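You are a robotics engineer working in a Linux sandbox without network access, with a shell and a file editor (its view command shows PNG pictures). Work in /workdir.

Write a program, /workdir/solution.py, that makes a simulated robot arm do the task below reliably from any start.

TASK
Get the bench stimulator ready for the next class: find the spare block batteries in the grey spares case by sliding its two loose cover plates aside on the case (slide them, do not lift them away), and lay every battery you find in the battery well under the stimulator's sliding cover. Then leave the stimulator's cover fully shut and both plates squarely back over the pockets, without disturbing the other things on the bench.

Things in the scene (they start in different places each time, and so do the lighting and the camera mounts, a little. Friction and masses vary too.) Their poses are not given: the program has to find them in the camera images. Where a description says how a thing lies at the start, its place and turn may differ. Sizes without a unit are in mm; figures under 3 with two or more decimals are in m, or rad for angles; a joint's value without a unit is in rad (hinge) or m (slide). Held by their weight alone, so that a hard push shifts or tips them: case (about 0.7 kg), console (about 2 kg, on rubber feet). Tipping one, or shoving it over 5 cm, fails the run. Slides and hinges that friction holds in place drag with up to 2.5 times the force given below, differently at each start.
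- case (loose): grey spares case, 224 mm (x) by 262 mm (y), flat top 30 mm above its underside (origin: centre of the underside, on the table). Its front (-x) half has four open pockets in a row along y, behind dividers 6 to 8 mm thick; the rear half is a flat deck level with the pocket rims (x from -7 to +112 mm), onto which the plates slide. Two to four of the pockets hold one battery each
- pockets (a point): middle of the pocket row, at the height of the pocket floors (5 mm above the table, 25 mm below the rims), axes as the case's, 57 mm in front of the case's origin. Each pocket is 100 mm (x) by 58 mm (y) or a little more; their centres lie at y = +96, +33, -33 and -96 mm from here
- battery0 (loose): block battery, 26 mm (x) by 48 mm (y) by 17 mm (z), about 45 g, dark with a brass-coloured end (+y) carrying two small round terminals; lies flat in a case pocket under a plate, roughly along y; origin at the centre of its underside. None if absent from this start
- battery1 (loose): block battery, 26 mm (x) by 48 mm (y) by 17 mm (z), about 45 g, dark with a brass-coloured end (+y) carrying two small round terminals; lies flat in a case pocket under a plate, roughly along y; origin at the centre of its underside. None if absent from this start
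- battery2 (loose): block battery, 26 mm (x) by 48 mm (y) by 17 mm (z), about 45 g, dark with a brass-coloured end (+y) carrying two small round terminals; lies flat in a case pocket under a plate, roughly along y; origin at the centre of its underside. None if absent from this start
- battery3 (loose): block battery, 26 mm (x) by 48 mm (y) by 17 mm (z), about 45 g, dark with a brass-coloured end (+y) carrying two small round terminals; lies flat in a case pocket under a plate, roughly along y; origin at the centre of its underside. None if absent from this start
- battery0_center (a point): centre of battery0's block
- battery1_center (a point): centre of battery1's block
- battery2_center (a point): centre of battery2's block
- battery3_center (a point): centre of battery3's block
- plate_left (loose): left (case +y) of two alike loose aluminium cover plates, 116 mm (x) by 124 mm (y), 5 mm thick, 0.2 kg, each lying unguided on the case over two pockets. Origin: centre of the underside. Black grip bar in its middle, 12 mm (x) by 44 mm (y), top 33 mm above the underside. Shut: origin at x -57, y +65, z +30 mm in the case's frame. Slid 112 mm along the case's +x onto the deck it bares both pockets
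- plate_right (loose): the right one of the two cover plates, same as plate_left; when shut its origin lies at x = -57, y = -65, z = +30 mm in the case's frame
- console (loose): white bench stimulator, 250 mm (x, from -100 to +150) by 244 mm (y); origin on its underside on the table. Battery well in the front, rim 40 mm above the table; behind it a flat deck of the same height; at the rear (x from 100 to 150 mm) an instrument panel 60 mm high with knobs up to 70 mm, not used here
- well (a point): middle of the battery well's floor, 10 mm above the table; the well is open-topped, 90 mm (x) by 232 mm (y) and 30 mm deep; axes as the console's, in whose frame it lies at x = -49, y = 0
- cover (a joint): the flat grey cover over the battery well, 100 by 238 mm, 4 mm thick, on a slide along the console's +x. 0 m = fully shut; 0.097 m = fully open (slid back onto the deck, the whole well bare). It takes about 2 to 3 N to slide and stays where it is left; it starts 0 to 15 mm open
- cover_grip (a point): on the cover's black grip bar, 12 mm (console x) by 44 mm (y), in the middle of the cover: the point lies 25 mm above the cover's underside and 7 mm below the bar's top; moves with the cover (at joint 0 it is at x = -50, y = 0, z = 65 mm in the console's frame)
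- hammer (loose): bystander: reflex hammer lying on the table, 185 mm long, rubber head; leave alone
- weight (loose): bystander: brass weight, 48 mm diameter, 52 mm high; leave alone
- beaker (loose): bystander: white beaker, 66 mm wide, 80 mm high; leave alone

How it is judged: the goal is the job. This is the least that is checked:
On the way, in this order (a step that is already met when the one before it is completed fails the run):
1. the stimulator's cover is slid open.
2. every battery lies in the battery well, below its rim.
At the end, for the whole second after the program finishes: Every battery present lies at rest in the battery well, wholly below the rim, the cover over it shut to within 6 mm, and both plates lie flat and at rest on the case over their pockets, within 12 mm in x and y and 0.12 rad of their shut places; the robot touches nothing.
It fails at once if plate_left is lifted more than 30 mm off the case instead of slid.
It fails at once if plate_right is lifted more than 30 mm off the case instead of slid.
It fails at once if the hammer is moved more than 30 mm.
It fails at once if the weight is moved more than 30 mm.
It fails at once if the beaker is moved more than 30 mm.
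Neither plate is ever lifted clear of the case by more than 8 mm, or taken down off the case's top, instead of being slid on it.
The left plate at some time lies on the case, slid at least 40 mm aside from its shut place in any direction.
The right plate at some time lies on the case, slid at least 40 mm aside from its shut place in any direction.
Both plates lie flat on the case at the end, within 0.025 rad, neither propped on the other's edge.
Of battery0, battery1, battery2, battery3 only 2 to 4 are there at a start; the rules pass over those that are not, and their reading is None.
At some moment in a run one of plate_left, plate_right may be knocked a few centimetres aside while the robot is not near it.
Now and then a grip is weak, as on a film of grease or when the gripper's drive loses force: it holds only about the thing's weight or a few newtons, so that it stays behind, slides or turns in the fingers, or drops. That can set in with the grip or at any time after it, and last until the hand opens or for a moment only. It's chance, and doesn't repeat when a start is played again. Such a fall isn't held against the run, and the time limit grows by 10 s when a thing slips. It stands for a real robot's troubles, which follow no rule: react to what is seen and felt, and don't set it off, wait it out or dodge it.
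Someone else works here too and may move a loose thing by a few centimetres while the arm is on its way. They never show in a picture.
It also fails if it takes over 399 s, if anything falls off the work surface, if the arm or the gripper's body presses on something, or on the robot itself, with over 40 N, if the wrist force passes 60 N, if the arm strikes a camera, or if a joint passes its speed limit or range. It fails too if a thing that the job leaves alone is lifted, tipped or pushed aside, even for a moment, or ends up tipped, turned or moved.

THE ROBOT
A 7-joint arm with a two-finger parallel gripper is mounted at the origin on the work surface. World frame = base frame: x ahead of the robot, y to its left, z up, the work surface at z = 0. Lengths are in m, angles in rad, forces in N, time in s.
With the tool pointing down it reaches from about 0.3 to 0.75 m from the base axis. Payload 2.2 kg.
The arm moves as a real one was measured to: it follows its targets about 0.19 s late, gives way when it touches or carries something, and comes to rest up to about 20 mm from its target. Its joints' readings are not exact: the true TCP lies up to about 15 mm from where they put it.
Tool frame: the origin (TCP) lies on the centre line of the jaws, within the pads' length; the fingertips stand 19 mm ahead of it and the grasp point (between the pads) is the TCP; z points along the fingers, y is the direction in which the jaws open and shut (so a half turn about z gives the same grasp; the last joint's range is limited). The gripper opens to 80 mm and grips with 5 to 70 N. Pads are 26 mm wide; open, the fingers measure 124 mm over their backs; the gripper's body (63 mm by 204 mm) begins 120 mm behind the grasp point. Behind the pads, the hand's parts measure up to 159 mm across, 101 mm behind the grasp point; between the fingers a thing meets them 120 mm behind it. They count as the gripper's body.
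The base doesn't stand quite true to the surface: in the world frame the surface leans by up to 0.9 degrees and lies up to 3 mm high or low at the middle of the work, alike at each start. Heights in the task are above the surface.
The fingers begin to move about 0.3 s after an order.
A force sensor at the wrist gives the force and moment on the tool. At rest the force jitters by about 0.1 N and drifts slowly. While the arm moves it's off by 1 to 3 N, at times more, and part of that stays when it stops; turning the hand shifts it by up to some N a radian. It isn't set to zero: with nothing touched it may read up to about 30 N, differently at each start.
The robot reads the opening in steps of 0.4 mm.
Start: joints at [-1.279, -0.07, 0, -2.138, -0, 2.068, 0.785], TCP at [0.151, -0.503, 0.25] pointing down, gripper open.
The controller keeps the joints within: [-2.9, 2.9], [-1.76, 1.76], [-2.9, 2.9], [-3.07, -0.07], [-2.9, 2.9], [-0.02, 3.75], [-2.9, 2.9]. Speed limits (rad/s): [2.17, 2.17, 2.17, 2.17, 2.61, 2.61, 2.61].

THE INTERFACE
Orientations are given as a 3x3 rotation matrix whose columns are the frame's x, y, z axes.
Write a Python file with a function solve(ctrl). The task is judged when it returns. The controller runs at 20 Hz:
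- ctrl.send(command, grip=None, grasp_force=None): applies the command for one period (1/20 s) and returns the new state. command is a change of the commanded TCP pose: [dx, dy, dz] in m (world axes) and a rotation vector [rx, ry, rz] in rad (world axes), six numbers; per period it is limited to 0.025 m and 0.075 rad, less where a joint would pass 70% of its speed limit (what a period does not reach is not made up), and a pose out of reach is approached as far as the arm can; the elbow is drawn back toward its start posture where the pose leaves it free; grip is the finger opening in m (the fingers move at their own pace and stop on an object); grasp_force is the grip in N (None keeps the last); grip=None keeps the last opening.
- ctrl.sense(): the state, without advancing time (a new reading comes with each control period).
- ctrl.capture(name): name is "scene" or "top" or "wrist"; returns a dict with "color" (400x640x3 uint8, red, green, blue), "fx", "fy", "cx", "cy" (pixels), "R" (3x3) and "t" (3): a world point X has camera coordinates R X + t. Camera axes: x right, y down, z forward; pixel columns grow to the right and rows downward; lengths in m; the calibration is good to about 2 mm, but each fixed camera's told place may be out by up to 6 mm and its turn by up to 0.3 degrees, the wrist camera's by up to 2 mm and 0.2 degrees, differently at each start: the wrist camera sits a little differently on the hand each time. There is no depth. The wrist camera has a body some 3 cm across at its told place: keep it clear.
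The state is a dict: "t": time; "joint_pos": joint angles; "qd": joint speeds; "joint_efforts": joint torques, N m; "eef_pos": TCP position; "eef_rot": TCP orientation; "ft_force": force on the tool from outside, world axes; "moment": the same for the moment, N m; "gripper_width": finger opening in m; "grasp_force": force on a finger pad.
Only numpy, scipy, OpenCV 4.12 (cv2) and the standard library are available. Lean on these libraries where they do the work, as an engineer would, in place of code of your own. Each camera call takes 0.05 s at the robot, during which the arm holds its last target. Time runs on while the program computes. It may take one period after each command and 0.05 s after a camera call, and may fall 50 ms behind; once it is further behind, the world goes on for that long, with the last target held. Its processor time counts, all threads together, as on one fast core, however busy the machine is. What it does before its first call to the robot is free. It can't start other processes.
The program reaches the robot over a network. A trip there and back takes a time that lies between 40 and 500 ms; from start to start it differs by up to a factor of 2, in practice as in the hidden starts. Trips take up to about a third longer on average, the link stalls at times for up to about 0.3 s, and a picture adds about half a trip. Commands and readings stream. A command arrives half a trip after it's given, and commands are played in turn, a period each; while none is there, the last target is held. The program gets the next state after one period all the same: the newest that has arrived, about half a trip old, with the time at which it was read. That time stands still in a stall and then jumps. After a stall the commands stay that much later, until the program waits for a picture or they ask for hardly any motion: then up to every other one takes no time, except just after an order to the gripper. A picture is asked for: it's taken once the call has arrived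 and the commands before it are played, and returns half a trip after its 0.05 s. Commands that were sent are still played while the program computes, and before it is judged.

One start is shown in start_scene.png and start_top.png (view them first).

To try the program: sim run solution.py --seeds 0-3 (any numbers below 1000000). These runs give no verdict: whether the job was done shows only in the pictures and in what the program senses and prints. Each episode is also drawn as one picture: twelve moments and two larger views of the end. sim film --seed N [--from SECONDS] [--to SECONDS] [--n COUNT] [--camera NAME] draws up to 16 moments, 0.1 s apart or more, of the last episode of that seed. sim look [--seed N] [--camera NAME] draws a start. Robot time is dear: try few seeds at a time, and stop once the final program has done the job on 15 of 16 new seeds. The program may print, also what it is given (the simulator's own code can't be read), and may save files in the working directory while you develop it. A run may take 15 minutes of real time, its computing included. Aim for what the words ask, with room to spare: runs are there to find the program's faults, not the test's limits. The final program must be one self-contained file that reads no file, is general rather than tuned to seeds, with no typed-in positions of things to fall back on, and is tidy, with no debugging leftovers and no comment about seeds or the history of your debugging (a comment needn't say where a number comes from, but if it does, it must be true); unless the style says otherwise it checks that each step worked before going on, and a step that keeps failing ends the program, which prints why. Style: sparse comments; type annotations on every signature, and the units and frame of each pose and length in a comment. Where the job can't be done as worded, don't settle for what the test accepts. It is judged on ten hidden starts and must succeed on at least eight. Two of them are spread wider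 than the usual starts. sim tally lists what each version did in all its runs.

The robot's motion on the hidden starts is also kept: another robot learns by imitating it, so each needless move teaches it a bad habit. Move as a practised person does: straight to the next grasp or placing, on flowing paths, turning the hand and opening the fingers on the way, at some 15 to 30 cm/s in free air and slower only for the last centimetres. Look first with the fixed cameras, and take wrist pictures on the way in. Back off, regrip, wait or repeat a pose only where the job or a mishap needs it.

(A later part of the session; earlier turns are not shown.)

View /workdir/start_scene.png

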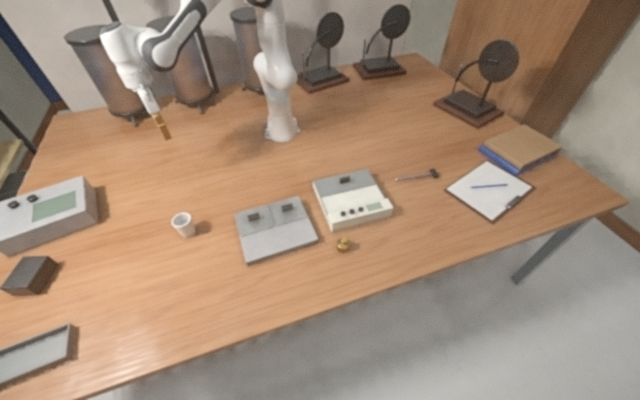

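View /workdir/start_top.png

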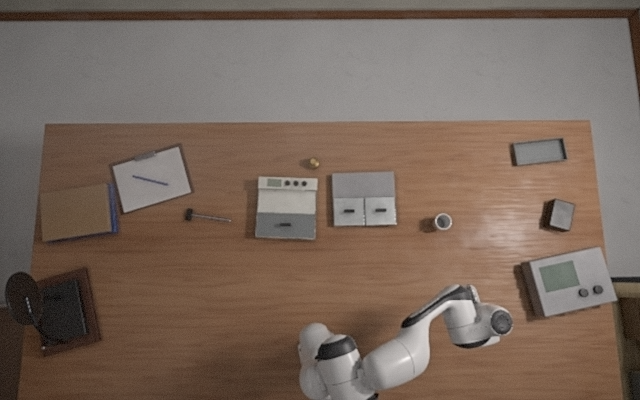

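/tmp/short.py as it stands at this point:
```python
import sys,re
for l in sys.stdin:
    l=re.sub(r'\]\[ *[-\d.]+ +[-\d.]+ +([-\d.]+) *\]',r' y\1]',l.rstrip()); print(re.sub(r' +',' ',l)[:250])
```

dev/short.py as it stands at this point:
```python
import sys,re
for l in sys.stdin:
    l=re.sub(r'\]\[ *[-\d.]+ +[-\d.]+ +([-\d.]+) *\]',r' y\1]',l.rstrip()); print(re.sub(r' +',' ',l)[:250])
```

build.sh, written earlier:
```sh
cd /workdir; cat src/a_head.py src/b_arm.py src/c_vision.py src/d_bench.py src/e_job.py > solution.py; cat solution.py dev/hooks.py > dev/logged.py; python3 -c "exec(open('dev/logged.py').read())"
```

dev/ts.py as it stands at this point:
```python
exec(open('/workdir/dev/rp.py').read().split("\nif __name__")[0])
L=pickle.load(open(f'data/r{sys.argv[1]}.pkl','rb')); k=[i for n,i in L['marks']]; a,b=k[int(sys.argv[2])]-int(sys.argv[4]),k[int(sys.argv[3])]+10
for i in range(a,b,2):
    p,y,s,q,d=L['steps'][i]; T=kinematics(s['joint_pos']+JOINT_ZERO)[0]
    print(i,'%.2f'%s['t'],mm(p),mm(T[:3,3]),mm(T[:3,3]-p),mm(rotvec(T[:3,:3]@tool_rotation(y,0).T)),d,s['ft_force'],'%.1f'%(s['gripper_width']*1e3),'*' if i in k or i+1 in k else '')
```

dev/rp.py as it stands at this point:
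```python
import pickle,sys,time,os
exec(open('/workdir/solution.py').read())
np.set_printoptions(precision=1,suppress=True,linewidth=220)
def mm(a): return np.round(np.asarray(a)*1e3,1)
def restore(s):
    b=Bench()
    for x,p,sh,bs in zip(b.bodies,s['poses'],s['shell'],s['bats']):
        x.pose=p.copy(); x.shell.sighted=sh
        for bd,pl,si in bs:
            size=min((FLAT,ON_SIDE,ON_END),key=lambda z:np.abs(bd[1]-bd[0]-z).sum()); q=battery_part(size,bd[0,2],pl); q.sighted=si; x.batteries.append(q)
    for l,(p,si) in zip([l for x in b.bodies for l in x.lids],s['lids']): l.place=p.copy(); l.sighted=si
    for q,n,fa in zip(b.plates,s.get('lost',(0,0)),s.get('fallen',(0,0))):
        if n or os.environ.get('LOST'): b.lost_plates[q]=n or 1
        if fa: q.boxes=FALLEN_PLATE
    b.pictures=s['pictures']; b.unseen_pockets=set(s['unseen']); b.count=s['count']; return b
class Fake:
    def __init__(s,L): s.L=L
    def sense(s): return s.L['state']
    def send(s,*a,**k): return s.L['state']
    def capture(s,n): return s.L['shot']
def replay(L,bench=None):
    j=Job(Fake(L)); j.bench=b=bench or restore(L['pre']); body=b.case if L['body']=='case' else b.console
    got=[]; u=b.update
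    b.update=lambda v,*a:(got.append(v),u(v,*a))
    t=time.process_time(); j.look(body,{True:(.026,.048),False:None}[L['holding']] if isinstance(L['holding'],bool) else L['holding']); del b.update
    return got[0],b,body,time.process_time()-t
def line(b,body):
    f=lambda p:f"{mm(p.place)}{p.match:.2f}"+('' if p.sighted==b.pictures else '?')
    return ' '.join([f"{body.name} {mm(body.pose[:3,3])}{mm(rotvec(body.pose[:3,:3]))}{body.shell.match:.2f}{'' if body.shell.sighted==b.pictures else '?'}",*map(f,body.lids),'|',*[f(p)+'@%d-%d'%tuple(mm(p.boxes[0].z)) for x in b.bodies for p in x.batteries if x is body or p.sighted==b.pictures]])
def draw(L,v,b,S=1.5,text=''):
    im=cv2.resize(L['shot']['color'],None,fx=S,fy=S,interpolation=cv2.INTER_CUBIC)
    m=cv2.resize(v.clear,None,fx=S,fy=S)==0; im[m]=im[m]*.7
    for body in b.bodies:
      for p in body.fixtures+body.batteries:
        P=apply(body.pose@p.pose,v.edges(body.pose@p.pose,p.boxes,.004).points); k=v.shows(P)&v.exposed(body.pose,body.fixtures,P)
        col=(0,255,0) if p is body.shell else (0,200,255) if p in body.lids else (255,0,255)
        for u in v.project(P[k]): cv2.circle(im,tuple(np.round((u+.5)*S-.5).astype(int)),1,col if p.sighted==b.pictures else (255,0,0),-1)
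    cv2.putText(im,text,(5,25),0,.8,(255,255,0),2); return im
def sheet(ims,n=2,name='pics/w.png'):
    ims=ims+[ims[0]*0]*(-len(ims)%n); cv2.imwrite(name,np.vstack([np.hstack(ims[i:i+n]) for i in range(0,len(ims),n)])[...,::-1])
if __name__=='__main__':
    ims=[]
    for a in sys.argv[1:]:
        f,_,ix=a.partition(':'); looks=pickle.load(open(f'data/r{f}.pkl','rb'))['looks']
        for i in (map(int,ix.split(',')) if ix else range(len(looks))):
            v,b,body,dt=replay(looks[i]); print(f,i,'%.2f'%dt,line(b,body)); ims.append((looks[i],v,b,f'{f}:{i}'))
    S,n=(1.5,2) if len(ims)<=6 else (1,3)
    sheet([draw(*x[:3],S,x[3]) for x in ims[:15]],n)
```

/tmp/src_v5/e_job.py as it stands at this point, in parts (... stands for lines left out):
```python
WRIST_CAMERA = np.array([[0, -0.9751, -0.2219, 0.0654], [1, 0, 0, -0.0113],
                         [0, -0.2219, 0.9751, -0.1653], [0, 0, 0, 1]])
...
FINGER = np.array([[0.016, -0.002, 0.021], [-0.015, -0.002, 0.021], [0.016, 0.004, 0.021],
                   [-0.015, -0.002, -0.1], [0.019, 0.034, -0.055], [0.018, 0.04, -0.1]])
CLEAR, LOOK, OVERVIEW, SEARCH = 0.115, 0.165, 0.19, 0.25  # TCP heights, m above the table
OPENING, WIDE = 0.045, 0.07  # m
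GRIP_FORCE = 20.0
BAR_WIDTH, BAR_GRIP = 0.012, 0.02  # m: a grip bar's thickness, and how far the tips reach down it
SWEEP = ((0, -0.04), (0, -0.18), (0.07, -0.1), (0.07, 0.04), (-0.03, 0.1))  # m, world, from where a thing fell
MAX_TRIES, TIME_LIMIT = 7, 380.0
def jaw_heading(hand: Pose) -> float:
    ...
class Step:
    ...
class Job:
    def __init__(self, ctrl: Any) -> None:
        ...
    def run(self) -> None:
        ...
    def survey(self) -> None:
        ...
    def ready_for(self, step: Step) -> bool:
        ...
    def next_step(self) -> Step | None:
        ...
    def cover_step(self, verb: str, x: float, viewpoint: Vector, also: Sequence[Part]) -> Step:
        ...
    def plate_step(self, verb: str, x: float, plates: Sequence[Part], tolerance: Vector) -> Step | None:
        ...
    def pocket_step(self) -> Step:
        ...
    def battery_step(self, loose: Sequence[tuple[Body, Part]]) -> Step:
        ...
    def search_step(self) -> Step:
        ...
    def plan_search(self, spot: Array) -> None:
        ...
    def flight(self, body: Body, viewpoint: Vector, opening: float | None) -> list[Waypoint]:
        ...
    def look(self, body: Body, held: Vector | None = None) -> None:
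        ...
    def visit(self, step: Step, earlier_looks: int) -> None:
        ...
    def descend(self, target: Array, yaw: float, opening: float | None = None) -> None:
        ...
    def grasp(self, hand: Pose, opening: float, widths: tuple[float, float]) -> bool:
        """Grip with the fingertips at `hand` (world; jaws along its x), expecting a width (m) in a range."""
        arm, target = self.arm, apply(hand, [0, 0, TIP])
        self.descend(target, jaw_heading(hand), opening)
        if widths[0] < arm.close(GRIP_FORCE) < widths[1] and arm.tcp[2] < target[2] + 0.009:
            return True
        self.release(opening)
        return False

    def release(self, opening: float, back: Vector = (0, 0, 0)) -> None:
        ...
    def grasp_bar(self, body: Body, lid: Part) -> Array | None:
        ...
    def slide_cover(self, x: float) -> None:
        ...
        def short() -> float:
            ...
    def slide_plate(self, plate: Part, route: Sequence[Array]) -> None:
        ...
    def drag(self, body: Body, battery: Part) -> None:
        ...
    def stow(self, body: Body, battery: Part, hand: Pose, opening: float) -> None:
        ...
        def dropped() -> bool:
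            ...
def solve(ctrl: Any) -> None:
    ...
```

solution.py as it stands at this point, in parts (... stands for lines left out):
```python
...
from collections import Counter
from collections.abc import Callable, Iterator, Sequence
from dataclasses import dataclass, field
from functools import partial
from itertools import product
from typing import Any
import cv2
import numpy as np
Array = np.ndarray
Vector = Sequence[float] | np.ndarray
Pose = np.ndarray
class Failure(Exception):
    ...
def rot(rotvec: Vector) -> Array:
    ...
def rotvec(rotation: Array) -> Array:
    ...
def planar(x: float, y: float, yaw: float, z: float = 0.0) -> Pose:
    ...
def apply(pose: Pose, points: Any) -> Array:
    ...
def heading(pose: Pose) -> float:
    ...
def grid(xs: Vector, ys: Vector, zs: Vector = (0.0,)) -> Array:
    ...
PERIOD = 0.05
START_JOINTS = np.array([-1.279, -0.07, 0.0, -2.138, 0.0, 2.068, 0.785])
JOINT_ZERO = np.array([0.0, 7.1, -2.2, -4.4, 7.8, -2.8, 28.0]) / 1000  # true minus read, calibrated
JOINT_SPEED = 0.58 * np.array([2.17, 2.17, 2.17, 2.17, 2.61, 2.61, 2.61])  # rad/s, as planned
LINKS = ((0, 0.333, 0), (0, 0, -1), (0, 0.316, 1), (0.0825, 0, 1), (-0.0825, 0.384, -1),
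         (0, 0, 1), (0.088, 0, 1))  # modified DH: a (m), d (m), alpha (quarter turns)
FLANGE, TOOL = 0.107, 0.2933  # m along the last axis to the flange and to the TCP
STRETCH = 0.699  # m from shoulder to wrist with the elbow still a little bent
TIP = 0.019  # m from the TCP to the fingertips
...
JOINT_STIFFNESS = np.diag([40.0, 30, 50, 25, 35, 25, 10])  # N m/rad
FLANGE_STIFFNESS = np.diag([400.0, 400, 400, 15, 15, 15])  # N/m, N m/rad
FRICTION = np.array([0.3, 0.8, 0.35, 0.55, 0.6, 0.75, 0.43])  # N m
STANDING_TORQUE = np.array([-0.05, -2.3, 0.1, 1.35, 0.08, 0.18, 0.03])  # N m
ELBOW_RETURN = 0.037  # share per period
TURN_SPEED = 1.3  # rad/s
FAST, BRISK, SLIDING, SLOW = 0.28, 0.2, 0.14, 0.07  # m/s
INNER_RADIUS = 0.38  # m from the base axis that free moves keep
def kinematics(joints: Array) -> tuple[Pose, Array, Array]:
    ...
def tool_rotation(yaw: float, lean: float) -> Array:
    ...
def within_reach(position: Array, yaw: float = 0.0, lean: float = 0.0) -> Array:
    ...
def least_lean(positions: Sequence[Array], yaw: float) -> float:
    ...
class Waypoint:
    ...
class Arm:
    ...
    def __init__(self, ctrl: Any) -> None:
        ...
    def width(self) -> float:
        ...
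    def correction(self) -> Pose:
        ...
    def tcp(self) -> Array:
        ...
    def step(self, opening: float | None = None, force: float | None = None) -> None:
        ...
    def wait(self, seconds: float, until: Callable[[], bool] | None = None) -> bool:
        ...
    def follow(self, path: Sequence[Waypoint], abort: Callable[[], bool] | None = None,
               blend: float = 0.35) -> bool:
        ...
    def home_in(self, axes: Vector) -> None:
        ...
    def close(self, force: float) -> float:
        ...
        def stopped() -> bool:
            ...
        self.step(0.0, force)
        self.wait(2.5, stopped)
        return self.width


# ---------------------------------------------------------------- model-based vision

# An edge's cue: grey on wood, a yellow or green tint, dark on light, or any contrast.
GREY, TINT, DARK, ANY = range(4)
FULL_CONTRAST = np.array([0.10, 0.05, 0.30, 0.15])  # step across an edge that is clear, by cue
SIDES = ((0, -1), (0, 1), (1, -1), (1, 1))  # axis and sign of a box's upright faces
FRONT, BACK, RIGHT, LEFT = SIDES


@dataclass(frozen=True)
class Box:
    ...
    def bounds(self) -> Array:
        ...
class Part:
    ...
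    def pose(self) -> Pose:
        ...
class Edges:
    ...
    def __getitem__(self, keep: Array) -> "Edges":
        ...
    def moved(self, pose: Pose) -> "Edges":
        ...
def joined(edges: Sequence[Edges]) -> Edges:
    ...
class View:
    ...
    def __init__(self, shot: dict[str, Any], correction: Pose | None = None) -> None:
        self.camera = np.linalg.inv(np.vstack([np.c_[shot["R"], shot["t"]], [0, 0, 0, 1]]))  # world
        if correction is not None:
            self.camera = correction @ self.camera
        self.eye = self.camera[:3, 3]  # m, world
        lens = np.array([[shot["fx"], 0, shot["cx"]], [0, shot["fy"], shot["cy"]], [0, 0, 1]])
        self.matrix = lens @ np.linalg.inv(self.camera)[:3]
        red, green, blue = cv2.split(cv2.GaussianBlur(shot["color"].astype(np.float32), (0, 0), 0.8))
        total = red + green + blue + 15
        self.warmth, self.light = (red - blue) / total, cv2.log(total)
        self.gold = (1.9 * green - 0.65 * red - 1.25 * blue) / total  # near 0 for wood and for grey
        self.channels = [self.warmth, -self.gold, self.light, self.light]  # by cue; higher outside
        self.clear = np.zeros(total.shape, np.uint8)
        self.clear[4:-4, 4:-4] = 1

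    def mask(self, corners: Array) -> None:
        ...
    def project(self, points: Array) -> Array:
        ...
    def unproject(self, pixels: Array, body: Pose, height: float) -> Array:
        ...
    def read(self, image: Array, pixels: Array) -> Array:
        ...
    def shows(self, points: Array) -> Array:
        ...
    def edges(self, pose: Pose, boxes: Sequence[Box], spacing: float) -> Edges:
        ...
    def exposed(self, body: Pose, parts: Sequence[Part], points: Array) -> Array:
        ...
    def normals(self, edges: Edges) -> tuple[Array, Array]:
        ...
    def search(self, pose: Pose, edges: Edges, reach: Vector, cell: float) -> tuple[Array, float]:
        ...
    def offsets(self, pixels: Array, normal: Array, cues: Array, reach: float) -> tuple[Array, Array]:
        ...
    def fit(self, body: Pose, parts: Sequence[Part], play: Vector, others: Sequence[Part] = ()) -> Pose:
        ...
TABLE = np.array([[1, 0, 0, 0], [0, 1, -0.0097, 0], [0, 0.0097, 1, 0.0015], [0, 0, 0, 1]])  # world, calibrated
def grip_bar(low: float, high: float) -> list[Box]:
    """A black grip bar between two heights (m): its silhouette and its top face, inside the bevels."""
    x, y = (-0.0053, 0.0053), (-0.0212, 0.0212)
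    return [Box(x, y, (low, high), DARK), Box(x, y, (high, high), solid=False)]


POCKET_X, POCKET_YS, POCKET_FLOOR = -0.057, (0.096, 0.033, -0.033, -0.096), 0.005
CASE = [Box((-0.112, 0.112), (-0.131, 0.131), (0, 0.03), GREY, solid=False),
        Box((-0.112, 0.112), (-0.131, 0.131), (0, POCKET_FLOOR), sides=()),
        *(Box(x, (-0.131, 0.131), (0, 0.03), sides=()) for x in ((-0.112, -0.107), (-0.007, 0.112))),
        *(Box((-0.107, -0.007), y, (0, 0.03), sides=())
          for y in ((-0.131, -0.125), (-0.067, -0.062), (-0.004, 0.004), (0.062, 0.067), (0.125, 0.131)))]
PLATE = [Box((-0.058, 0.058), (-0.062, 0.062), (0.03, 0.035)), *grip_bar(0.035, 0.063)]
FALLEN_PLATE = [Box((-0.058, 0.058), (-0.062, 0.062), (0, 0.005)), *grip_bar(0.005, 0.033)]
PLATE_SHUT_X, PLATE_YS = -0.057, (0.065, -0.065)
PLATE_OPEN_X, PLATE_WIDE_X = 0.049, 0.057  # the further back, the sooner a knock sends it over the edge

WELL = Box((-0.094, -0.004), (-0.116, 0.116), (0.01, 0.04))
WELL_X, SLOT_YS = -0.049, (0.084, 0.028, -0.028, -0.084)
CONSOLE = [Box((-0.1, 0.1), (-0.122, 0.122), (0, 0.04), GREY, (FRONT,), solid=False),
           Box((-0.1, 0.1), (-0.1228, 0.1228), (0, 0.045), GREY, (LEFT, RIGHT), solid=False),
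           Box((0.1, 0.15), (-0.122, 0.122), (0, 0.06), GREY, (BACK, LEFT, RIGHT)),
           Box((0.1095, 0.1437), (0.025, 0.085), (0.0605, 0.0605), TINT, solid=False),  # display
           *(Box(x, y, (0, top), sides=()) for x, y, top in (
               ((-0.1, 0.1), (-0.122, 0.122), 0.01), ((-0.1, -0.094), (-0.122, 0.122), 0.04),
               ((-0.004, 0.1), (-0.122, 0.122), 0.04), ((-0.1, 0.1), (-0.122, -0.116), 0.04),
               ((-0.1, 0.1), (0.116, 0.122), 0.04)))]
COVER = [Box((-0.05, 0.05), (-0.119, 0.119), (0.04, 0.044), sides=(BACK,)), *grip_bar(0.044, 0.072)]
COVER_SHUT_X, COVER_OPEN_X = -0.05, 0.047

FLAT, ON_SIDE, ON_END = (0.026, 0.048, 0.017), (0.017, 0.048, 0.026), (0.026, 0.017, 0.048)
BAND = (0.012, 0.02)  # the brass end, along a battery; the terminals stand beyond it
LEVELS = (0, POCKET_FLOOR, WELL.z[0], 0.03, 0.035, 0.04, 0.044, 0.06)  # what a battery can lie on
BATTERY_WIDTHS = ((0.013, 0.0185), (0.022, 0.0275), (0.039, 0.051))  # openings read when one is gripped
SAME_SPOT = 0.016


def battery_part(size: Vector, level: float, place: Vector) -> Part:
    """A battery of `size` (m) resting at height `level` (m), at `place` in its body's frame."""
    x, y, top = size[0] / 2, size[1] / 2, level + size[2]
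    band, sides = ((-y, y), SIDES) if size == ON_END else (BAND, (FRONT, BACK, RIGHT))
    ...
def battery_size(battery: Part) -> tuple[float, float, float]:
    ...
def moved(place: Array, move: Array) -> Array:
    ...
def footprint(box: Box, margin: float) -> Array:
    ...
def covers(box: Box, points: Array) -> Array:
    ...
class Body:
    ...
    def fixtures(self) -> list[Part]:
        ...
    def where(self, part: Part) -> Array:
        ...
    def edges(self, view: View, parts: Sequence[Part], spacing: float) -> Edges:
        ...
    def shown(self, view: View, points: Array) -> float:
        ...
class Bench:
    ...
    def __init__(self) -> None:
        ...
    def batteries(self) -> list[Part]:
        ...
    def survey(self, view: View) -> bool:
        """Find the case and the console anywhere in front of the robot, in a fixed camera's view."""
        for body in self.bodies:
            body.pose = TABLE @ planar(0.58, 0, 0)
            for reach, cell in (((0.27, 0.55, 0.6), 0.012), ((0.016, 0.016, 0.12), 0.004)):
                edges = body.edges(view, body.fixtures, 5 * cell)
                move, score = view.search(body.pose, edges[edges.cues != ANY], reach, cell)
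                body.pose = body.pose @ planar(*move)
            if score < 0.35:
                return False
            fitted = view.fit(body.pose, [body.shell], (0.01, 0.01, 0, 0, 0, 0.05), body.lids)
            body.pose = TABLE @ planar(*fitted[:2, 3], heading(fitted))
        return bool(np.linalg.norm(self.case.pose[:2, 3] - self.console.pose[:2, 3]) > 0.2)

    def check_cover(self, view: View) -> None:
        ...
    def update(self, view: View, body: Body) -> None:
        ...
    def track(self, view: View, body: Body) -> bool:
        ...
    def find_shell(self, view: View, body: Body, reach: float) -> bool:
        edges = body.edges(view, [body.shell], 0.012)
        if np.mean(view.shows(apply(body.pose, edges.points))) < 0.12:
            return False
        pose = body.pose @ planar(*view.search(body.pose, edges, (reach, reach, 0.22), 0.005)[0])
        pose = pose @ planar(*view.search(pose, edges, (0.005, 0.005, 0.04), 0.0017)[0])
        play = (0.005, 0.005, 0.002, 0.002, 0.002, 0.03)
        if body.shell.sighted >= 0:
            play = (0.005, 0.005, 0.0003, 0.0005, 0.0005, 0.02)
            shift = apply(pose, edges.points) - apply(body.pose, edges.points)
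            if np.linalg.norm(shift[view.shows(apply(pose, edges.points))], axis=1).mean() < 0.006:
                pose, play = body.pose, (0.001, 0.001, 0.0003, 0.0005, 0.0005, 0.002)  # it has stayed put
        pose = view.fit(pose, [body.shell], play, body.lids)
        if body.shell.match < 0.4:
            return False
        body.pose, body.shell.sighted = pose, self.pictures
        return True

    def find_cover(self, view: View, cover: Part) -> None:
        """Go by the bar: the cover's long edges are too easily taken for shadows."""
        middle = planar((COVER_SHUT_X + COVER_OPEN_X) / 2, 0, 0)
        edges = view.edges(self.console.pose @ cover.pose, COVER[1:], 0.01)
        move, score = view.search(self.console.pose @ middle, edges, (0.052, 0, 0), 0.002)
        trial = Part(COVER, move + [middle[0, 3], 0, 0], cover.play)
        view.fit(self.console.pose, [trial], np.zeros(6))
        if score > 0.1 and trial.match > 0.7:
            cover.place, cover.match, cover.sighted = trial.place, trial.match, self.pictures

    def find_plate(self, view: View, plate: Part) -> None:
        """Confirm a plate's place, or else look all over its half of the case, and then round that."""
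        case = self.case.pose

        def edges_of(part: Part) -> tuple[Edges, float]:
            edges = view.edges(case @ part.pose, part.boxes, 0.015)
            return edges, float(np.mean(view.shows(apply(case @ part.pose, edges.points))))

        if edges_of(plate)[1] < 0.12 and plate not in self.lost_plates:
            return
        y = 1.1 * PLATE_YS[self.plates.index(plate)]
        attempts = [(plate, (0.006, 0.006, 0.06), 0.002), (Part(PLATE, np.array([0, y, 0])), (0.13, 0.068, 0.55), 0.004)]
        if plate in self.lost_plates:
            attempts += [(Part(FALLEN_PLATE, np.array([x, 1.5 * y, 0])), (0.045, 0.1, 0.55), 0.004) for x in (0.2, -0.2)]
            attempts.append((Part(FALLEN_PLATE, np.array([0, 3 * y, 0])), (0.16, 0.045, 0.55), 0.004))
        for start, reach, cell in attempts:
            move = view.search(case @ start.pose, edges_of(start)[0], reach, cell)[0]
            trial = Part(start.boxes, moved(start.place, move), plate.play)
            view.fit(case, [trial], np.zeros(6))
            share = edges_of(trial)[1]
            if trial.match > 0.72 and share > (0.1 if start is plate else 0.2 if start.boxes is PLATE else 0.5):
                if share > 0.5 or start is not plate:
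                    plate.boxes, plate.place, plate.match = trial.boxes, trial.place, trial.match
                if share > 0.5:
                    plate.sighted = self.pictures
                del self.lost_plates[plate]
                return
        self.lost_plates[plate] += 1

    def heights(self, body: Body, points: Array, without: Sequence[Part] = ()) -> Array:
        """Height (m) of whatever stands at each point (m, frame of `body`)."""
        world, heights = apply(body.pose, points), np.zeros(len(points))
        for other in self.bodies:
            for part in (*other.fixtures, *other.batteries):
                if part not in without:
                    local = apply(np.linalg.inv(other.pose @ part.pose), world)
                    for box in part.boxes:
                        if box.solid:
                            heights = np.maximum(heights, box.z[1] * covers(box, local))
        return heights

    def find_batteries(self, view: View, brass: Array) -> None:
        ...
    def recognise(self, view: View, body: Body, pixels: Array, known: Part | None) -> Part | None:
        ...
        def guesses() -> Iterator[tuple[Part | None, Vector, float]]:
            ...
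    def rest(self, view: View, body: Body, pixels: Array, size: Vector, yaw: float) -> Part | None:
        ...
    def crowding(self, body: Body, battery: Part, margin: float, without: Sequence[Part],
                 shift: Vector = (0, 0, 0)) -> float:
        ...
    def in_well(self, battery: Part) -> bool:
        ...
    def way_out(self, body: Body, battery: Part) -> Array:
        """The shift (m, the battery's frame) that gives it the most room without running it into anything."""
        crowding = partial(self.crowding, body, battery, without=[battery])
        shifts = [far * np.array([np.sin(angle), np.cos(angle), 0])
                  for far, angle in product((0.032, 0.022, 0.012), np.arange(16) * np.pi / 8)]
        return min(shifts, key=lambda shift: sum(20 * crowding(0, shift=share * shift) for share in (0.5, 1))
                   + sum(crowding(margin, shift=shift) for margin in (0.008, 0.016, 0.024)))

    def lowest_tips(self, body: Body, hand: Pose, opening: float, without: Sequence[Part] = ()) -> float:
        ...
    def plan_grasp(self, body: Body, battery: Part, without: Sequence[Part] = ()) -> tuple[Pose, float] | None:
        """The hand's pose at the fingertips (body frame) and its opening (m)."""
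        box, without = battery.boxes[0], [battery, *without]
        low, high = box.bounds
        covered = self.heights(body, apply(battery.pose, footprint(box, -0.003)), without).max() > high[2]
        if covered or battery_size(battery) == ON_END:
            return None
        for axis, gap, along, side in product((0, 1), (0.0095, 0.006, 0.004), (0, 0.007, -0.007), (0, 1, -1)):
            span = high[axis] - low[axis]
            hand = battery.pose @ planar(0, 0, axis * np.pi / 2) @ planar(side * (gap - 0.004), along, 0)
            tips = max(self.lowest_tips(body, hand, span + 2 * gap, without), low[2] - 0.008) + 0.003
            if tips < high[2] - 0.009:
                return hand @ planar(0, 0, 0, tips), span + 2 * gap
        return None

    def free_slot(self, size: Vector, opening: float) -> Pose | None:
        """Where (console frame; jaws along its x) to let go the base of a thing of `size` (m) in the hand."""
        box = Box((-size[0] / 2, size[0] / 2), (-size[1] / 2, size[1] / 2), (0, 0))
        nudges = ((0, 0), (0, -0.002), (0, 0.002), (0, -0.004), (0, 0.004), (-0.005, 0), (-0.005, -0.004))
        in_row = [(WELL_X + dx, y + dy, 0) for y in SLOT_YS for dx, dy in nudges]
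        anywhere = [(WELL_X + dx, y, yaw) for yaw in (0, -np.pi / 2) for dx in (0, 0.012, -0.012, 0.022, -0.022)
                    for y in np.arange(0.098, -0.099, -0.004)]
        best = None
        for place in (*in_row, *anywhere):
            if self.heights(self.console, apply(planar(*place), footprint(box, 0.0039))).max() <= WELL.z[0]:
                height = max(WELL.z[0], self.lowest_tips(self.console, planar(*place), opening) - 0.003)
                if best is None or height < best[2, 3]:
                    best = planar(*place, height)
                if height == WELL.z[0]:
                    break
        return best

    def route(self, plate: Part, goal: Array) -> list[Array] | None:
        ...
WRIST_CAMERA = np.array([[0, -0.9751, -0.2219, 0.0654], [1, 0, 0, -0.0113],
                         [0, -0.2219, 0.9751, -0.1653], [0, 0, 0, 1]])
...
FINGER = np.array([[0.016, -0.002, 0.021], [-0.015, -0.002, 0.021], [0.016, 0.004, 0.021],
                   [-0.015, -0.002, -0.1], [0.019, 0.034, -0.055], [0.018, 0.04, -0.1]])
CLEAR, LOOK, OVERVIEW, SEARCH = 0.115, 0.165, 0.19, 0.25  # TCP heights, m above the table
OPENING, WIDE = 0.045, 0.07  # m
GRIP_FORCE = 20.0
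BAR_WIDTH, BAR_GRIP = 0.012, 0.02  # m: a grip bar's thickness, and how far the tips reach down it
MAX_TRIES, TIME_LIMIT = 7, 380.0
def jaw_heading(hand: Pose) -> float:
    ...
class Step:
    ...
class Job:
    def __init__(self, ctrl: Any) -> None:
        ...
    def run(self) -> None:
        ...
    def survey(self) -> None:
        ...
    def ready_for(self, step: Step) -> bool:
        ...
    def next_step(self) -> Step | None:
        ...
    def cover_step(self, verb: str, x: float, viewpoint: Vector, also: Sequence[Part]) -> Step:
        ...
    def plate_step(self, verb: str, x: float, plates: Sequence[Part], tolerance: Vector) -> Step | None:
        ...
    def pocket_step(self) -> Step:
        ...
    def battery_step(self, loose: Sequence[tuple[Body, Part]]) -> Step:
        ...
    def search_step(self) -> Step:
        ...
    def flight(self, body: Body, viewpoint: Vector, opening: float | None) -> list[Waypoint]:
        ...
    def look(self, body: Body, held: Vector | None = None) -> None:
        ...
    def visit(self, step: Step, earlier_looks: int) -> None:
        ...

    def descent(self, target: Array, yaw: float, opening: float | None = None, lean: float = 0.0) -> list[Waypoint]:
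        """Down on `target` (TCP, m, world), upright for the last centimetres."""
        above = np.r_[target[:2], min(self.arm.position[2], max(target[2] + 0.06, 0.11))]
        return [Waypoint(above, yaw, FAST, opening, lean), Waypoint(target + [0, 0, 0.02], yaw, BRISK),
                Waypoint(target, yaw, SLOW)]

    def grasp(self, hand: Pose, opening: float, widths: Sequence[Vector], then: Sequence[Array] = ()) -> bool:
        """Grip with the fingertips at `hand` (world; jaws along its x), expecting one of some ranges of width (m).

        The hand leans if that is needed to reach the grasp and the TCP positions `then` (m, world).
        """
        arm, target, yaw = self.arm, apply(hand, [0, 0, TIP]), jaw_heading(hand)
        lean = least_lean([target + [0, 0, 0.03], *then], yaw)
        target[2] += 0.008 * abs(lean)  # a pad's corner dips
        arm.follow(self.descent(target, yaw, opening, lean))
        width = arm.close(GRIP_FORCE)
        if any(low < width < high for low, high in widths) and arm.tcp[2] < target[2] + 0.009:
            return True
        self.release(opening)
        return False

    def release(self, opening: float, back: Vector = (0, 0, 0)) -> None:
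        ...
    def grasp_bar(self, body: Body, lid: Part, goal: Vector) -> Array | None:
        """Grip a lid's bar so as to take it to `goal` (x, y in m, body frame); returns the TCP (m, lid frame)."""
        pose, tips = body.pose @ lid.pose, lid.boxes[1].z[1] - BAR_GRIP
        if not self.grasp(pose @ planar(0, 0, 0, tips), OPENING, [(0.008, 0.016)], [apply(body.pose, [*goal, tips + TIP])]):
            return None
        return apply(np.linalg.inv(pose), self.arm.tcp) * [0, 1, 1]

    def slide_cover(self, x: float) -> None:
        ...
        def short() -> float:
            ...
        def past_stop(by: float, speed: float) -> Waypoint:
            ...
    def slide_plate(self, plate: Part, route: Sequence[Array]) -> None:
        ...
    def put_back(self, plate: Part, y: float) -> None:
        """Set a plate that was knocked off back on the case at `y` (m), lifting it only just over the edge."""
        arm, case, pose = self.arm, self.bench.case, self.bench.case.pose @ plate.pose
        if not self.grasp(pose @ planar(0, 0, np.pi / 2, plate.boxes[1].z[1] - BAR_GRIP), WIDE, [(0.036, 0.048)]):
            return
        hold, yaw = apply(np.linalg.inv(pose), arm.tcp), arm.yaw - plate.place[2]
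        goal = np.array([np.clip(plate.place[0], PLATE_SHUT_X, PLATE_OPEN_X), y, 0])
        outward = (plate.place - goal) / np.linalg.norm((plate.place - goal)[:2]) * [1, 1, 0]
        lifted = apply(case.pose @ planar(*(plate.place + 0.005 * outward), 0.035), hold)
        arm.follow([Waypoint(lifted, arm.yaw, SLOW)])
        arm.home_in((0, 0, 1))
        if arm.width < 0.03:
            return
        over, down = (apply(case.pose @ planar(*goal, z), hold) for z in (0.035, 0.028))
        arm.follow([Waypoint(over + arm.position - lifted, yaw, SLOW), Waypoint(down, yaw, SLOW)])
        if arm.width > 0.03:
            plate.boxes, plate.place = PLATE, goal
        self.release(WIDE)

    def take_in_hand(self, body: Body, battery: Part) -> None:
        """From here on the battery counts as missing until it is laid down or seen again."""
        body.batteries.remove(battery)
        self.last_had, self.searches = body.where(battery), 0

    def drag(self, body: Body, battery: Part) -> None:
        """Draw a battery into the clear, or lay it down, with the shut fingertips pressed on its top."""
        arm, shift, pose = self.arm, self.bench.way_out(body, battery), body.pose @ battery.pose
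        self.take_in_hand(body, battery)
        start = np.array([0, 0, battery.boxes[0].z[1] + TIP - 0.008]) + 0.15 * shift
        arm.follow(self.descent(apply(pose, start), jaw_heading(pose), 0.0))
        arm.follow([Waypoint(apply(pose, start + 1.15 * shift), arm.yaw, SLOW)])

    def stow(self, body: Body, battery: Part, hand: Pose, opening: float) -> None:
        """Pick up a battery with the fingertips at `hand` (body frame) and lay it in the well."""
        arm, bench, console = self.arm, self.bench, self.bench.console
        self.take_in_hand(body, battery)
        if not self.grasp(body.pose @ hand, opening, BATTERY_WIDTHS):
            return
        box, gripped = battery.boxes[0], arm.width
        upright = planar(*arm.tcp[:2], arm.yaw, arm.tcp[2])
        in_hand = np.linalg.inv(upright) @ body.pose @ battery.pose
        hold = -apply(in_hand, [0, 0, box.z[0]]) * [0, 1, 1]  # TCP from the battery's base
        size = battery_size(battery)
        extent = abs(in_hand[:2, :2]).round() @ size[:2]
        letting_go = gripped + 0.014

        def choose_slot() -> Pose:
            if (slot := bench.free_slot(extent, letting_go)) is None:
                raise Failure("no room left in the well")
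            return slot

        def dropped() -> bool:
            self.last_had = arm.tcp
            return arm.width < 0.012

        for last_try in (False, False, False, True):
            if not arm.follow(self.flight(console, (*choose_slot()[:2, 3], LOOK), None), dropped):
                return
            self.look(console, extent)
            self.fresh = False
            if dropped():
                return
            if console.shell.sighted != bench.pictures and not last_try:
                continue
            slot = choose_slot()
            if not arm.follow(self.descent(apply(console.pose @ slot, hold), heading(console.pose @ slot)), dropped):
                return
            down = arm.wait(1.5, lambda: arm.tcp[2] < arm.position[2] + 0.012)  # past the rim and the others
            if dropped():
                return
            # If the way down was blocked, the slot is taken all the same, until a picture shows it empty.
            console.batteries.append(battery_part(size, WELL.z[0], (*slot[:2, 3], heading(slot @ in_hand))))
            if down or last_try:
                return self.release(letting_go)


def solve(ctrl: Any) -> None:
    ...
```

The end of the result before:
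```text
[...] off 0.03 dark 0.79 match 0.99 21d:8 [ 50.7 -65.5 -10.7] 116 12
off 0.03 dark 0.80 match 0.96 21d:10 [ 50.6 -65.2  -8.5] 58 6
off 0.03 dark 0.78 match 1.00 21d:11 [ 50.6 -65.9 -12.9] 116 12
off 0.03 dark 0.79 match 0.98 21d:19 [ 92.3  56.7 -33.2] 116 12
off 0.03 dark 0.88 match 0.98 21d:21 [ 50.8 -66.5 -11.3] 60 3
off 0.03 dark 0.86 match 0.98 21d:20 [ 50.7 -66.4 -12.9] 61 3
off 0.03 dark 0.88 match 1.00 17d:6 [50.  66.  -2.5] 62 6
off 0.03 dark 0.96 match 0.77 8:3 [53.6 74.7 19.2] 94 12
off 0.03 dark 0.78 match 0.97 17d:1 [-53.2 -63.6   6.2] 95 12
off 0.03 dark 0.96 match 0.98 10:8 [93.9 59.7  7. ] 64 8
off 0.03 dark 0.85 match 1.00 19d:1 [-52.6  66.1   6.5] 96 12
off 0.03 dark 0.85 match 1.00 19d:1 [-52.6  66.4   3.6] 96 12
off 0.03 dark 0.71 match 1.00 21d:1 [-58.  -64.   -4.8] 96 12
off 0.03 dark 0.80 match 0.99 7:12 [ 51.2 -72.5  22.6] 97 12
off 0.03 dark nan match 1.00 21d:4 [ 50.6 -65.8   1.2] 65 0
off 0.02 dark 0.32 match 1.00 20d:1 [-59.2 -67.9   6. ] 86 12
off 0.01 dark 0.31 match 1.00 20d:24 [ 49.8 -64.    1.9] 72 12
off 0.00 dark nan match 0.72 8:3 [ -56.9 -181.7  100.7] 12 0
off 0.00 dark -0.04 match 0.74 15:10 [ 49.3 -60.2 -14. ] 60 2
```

```bash
cd /workdir && export OMP_NUM_THREADS=1 && cp solution.py /tmp/sol_before.py && cat > dev/pl.py <<'E'
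exec(open('/workdir/dev/rp.py').read().split("\nif __name__")[0])
out={}
for f in '2 3 6 7 8 9 10 11 12 13d 14d 15 15d 16d 17d 18d 19d 20d 21d'.split():
    for i,L in enumerate(pickle.load(open(f'data/r{f}.pkl','rb'))['looks']):
        if L['body']=='case':
            v,b,body,dt=replay(L)
            for k,p in enumerate(b.plates): out[f,i,k]=(p.place,p.match,p.sighted==b.pictures,p in b.lost_plates)
pickle.dump(out,open(sys.argv[1],'wb'))
if len(sys.argv)>2:
    old=pickle.load(open(sys.argv[2],'rb')); s=lambda o:f"{mm(o[0])} {o[1]:.2f}{'' if o[2] else '?'}{' LOST' if o[3] else ''}"
    for k,o in out.items():
        a=old[k]
        if abs(a[0]-o[0])[:2].max()>.003 or a[2:]!=o[2:] or 0<o[1]<.82: print(k,s(a),'->',s(o))
    print('sighted',sum(o[2] for o in old.values()),sum(o[2] for o in out.values()),'lost',sum(o[3] for o in old.values()),sum(o[3] for o in out.values()))
E
python3 dev/pl.py /tmp/pl0.pkl; python3 - <<'E'
exec(open('dev/ed.py').read())
sub(V,'''# An edge's cue: grey on wood, a yellow or green tint, dark on light, or any contrast.
GREY, TINT, DARK, ANY = range(4)
FULL_CONTRAST = np.array([0.10, 0.05, 0.30, 0.15])''','''# An edge's cue: grey on wood, a yellow or green tint, dark on light, bright metal, or any contrast.
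GREY, TINT, DARK, METAL, ANY = range(5)
FULL_CONTRAST = np.array([0.10, 0.05, 0.30, 0.15, 0.15])''')
sub(V,"self.channels = [self.warmth, -self.gold, self.light, self.light]  # by cue; higher outside","# By cue, each higher outside an edge than inside.\n        self.channels = [self.warmth, -self.gold, self.light, 3 * self.warmth - self.light, self.light]")
sub(B,"(0.03, 0.035)), *grip","(0.03, 0.035), METAL), *grip")
sub(B,"(0, 0.005)), *grip","(0, 0.005), METAL), *grip")
sub(B,"edges[edges.cues != ANY]","edges[edges.cues < METAL]")
E
bash dev/build.sh; python3 dev/pl.py /tmp/pl1.pkl /tmp/pl0.pkl
```

```text
('2', 3, 1) [ 51.9 -63.4 -16.2] 0.94 -> [ 53. -65.   0.] 0.00?
('3', 8, 1) [ 54.3 -63.4  16.7] 0.00? -> [ 54.3 -63.4  16.7] 0.00? LOST
('7', 5, 0) [ 53.5  63.9 -14.3] 0.00? LOST -> [16.2 51.6 63. ] 1.00?
('7', 6, 0) [ 53.5  63.9 -14.3] 0.00? LOST -> [19.8 50.8 61.7] 0.91?
('9', 7, 0) [ 54.4  76.1 -96.7] 1.00 -> [ 54.2  72.4 -97.8] 0.76
('9', 8, 1) [ 25.  -46.1 -85.6] 0.86 -> [ 53. -65.   0.] 0.00? LOST
('9', 9, 1) [ 53. -65.   0.] 0.00? LOST -> [ 28.2 -48.6 -77.2] 0.93
('9', 14, 0) [ 54.   72.6 -89.4] 0.88 -> [ 54.5  76.  -89.5] 0.87
('10', 7, 0) [ 94.7  61.1 -18.3] 0.98 -> [ 51.4  62.7 -43.2] 0.75
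('12', 4, 1) [ 49.2 -65.1  -1.9] 0.89 -> [ 49.2 -65.1  -2.9] 0.74
('12', 15, 1) [ 51.  -61.7  -4.9] 0.90 -> [ 50.3 -63.7   2.2] 0.00?
('14d', 16, 1) [ 33.5 -51.5 -42.7] 0.98 -> [ 33.  -51.2 -33. ] 0.00?
('15', 13, 1) [184.3 -97.8  10.2] 0.90 -> [184.1 -97.7  11. ] 0.77
('15d', 3, 1) [ 44.9 -63.3  -0.8] 0.91 -> [ 49. -65.   0.] 0.00?
('15d', 7, 1) [ 46.7 -64.5  -4.7] 0.82 -> [ 46.7 -64.4  -4.5] 0.80
('18d', 14, 1) [ 49.1 -57.1   3.6] 0.92 -> [ 49.3 -64.    3. ] 0.92
('18d', 16, 1) [ 48.9 -58.1  -0.6] 0.93 -> [ 49.1 -57.1   3.6] 0.00?
('18d', 19, 1) [ 49.6 -58.7  -9.9] 0.85 -> [ 49.6 -65.2 -11.6] 1.00
('18d', 20, 0) [-55.1  58.    5. ] 0.85 -> [-55.2  58.    2.5] 0.79
('19d', 1, 1) [-21.8 -62.4  67.3] 0.80 -> [-57. -65.   0.] 0.00? LOST
('19d', 2, 1) [-84.3 -58.6  26.2] 0.86 -> [-83.3 -84.2  52.5] 0.99
('19d', 3, 1) [ 49. -65.   0.] 0.00? LOST -> [ 49. -65.   0.] 0.00?
('20d', 12, 1) [ 49.1 -57.4   5.6] 0.95 -> [ 49.2 -61.6   6.3] 0.97
('21d', 1, 0) [-54.8  59.8   3.4] 0.99 -> [-55.   65.1  15.2] 0.97
('21d', 10, 0) [ 45.   60.7 -49.5] 0.73 -> [ 92.   58.2 -28.9] 1.00
('21d', 10, 1) [ 50.6 -65.2  -8.5] 0.96 -> [ 50.7 -65.5 -10.7] 0.00?
sighted 261 254 lost 23 22
```

```bash
cd /workdir && export OMP_NUM_THREADS=1 && python3 - <<'E'
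exec(open('dev/ed.py').read())
between(B,"        for start, reach, cell in attempts:","    def heights(",'''        best, best_share = Part(PLATE, match=0.72), 0.0
        for start, reach, cell in attempts:
            move = view.search(case @ start.pose, edges_of(start)[0], reach, cell)[0]
            trial = Part(start.boxes, moved(start.place, move), plate.play)
            view.fit(case, [trial], np.zeros(6))
            share = edges_of(trial)[1]
            if trial.match > best.match and share > (0.1 if start is plate else 0.2 if start.boxes is PLATE else 0.5):
                best, best_share = trial, share
            if best.match > 0.85:
                break
        if not best_share:
            self.lost_plates[plate] += 1
            return
        del self.lost_plates[plate]
        if best_share > 0.5 or best.boxes is not plate.boxes or np.abs(best.place - plate.place)[:2].max() > 0.01:
            plate.boxes, plate.place, plate.match = best.boxes, best.place, best.match
        if best_share > 0.5:
            plate.sighted = self.pictures

''')
between(B,"        play = (0.005, 0.005, 0.002, 0.002, 0.002, 0.03)","    def find_cover(",'''        shell, first = body.shell, body.shell.sighted < 0
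        tilt = (0.002, 0.002, 0.002) if first else (0.0003, 0.0005, 0.0005)
        pose, match = view.fit(pose, [shell], (0.005, 0.005, *tilt, 0.03), body.lids), shell.match
        points = edges.points[view.shows(apply(body.pose, edges.points))]
        if not first and np.linalg.norm(apply(pose, points) - apply(body.pose, points), axis=1).mean() < 0.01:
            stayed = view.fit(body.pose, [shell], (0.001, 0.001, *tilt, 0.002), body.lids)
            if shell.match > min(0.45, match - 0.2) or len(points) < 0.5 * len(edges.cues):
                pose, match = stayed, shell.match
        shell.match = match
        if match > 0.4:
            body.pose, shell.sighted = pose, self.pictures
        return match > 0.4

''')
between(B,"        for axis, gap, along, side in product(","    def free_slot(",'''        square = product((0, np.pi / 2), (0.0095, 0.006, 0.004), (0, 0.007, -0.007), (0, 1, -1))
        askew = ((turn + skew, 0.004, along, 0) for skew in (0.2, -0.2, 0.4, -0.4, 0.6, -0.6)
                 for turn in (0, np.pi / 2) for along in (0, 0.004, -0.004))
        for turn, gap, along, side in (*square, *askew):
            hand = planar(0, 0, turn) @ planar(side * (gap - 0.004), along, 0)
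            outline = apply(np.linalg.inv(hand), footprint(box, 0))
            opening = np.ptp(outline[abs(outline[:, 1]) < 0.015, 0]) + 2 * gap
            tips = max(self.lowest_tips(body, battery.pose @ hand, opening, without), low[2] - 0.008) + 0.003
            if tips < high[2] - 0.009:
                return battery.pose @ hand @ planar(0, 0, 0, tips), opening
        return None

''')
sub(B,"(0.032, 0.022, 0.012)","(0.032, 0.022, 0.012, 0.005)")
sub(B,"BATTERY_WIDTHS = ((0.013, 0.0185), (0.022, 0.0275), (0.039, 0.051))  # openings read when one is gripped\n","")
sub(J,"widths: Sequence[Vector], then: Sequence[Array] = ()) -> bool:\n        \"\"\"Grip with the fingertips at `hand` (world; jaws along its x), expecting one of some ranges of width (m).",
"widths: Vector, then: Sequence[Array] = ()) -> bool:\n        \"\"\"Grip with the fingertips at `hand` (world; jaws along its x), expecting a width (m) in a range.")
sub(J,"        width = arm.close(GRIP_FORCE)\n        if any(low < width < high for low, high in widths) and arm","        if widths[0] < arm.close(GRIP_FORCE) < widths[1] and arm")
sub(J,"[(0.008, 0.016)]","(0.008, 0.016)")
sub(J,"[(0.036, 0.048)]","(0.036, 0.048)")
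sub(J,"BATTERY_WIDTHS","(0.013, opening - 0.006)")
sub(J,"abs(in_hand[:2, :2]).round() @ size[:2]","abs(in_hand[:2, :2]) @ size[:2]")
sub(J,"start + 1.15 * shift","start + shift * (1 + 0.008 / np.linalg.norm(shift))")
E
bash dev/build.sh; python3 dev/pl.py /tmp/pl2.pkl /tmp/pl1.pkl; cat > dev/cov.py <<'E'
exec(open('/workdir/dev/rp.py').read().split("\nif __name__")[0])
rng=np.random.default_rng(0); res=Counter(); T=[]
for n in range(300):
    b=Bench(); b.console.pose=planar(0,1,0)
    for p in b.plates: p.place[0]=.049
    size=FLAT if rng.random()<.8 else ON_SIDE
    while 1:
        q=battery_part(size,.005,(rng.uniform(-.107,-.007),rng.choice((.096,.033))+rng.uniform(-.02,.02),rng.uniform(-1.57,1.57)))
        if b.crowding(b.case,q,0,[])==0: break
    b.case.batteries.append(q); p0=q.place.copy()
    for k in range(4):
        t=time.process_time(); g=b.plan_grasp(b.case,q); T.append(time.process_time()-t)
        if g: break
        q.place=moved(q.place,b.way_out(b.case,q))
    else: k='fail'; print(size,mm(p0),mm(q.place))
    res[k]+=1
print(res,max(T))
E
python3 dev/cov.py
```

```text
('2', 11, 1) [ 32.9 -54.5 -46.4] 0.91 -> [ 50.4 -66.7  -1.1] 0.00?
('7', 16, 0) [-54.   65.7   7.6] 0.93 -> [-52.9  58.5 -12.7] 0.92
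('7', 16, 1) [ 53.1 -63.3  47.6] 1.00 -> [ 51.5 -72.9  25.9] 1.00
('9', 7, 0) [ 54.2  72.4 -97.8] 0.76 -> [ 54.4  76.1 -96.7] 1.00
('10', 7, 0) [ 51.4  62.7 -43.2] 0.75 -> [ 94.7  61.  -19.1] 0.98
('12', 4, 1) [ 49.2 -65.1  -2.9] 0.74 -> [ 49.2 -65.1  -3. ] 0.74
('15', 13, 1) [184.1 -97.7  11. ] 0.77 -> [184.1 -97.7  11. ] 0.77
('17d', 7, 1) [ 50.2 -66.6  -4.1] 0.00? -> [ -6.4 -61.3 -33.4] 1.00
('18d', 20, 0) [-55.2  58.    2.5] 0.79 -> [-55.2  58.    2.5] 0.79
('20d', 6, 0) [48.8 67.   2.3] 0.96 -> [48.9 58.3  1.4] 0.96
('20d', 6, 1) [ 49.2 -61.7   3.2] 0.96 -> [ 49.1 -70.3   2.4] 0.96
sighted 254 254 lost 22 22
(0.026, 0.048, 0.017) [ -46.6   33.6 1044.7] [ -63.5   35.9 1044.7]
(0.026, 0.048, 0.017) [ -36.1   25.7 1224.2] [ -61.5   34.9 1224.2]
(0.026, 0.048, 0.017) [ -77.9   34.1 1109.4] [ -61.5   37.6 1109.4]
(0.026, 0.048, 0.017) [  -66.9    95.9 -1021.2] [  -58.     91.8 -1021.2]
(0.026, 0.048, 0.017) [ -51.9   91.6 1021.9] [ -61.8   93.1 1021.9]
(0.026, 0.048, 0.017) [  -56.    101.3 -1041. ] [  -58.5    90.5 -1041. ]
(0.026, 0.048, 0.017) [ -67.1   36.7 1086.3] [ -67.1   36.7 1086.3]
(0.026, 0.048, 0.017) [  -66.5    33.4 -1234.1] [  -56.8    34.8 -1234.1]
(0.026, 0.048, 0.017) [  -53.1    36.8 -1047.8] [  -62.9    37.4 -1047.8]
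Counter({1: 164, 0: 77, 2: 47, 'fail': 9, 3: 3}) 0.16894036600000106
```

```bash
cd /workdir && export OMP_NUM_THREADS=1 && python3 - <<'E'
exec(open('dev/ed.py').read())
sub(B,"if shell.match > min(0.45, match - 0.2) or len(points) < 0.5 * len(edges.cues):","if shell.match > match - 0.25 or (shell.match > 0.4 and len(points) < 0.5 * len(edges.cues)):")
between(J,"    def drag(self","    def stow(",'''    def drag(self, body: Body, battery: Part) -> None:
        """Draw a battery into the clear and square it up, or lay it down, with the shut fingertips on its top."""
        arm, shift, pose = self.arm, self.bench.way_out(body, battery), body.pose @ battery.pose
        self.take_in_hand(body, battery)
        start = np.array([0, 0, battery.boxes[0].z[1] + TIP - 0.008]) + 0.15 * shift
        end = start + shift * (1 + 0.008 / np.linalg.norm(shift))  # the arm gives way to the friction
        twist = np.clip(np.arctan(np.tan(battery.place[2])), -0.4, 0.4)
        arm.follow(self.descent(apply(pose, start), jaw_heading(pose), 0.0))
        arm.follow([Waypoint(apply(pose, end), arm.yaw - twist, SLOW)])

''')
E
bash dev/build.sh; python3 dev/pl.py /tmp/pl3.pkl /tmp/pl1.pkl; python3 dev/rp.py 2:11 20d:5,6,9 7:16 | python3 dev/short.py
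```

```text
('7', 16, 0) [-54.   65.7   7.6] 0.93 -> [-52.9  58.5 -12.7] 0.92
('7', 16, 1) [ 53.1 -63.3  47.6] 1.00 -> [ 51.5 -72.9  25.9] 1.00
('9', 7, 0) [ 54.2  72.4 -97.8] 0.76 -> [ 54.4  76.1 -96.7] 1.00
('10', 7, 0) [ 51.4  62.7 -43.2] 0.75 -> [ 94.7  61.  -19.1] 0.98
('12', 4, 1) [ 49.2 -65.1  -2.9] 0.74 -> [ 49.2 -65.1  -3. ] 0.74
('15', 13, 1) [184.1 -97.7  11. ] 0.77 -> [184.1 -97.7  11. ] 0.77
('17d', 7, 1) [ 50.2 -66.6  -4.1] 0.00? -> [ -6.4 -61.3 -33.4] 1.00
('18d', 20, 0) [-55.2  58.    2.5] 0.79 -> [-55.2  58.    2.5] 0.79
('20d', 6, 0) [48.8 67.   2.3] 0.96 -> [48.9 58.3  1.4] 0.96
('20d', 6, 1) [ 49.2 -61.7   3.2] 0.96 -> [ 49.1 -70.3   2.4] 0.96
sighted 254 255 lost 22 22
2 11 0.27 case [641.2 221.8 2.5 y-124.7]0.94 [50. 63.8 -2. ]0.00? [ 32.9 -54.5 -46.3]0.91 |
20d 5 0.13 case [ 552. -346. -1.5 y5.1]0.36? [48.5 65.3 1.2]0.00? [ 49. -65. 0.]0.00? | [-67.4 95.3 -0.1]1.00@5-22 [-54.3 -33. 172.7]0.00?@5-22 [-26.4 98.3 204.3]1.00@5-22
20d 6 0.13 case [ 552. -339.2 -1.4 y5.5]0.78 [48.9 58.3 1.4]0.96 [ 49.1 -70.3 2.4]0.96 | [-67.2 88.6 7.4]0.00?@5-22 [-54.5 -41. 186.1]0.96@5-22 [-26.3 91.5 203.6]0.00?@5-22 [ -66.1 -103.9 -56.6]1.00@5-22
20d 9 0.07 console [433.6 234.3 4.1 y145.5]0.48 [48.2 0. 0. ]1.00 | [-50.5 82.3 1.4]1.00@10-27
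7 16 0.11 case [ 643.7 -172.6 0.2 y-67.7]0.76 [-52.9 58.5 -12.7]0.92 [ 51.5 -72.9 25.9]1.00 |
```

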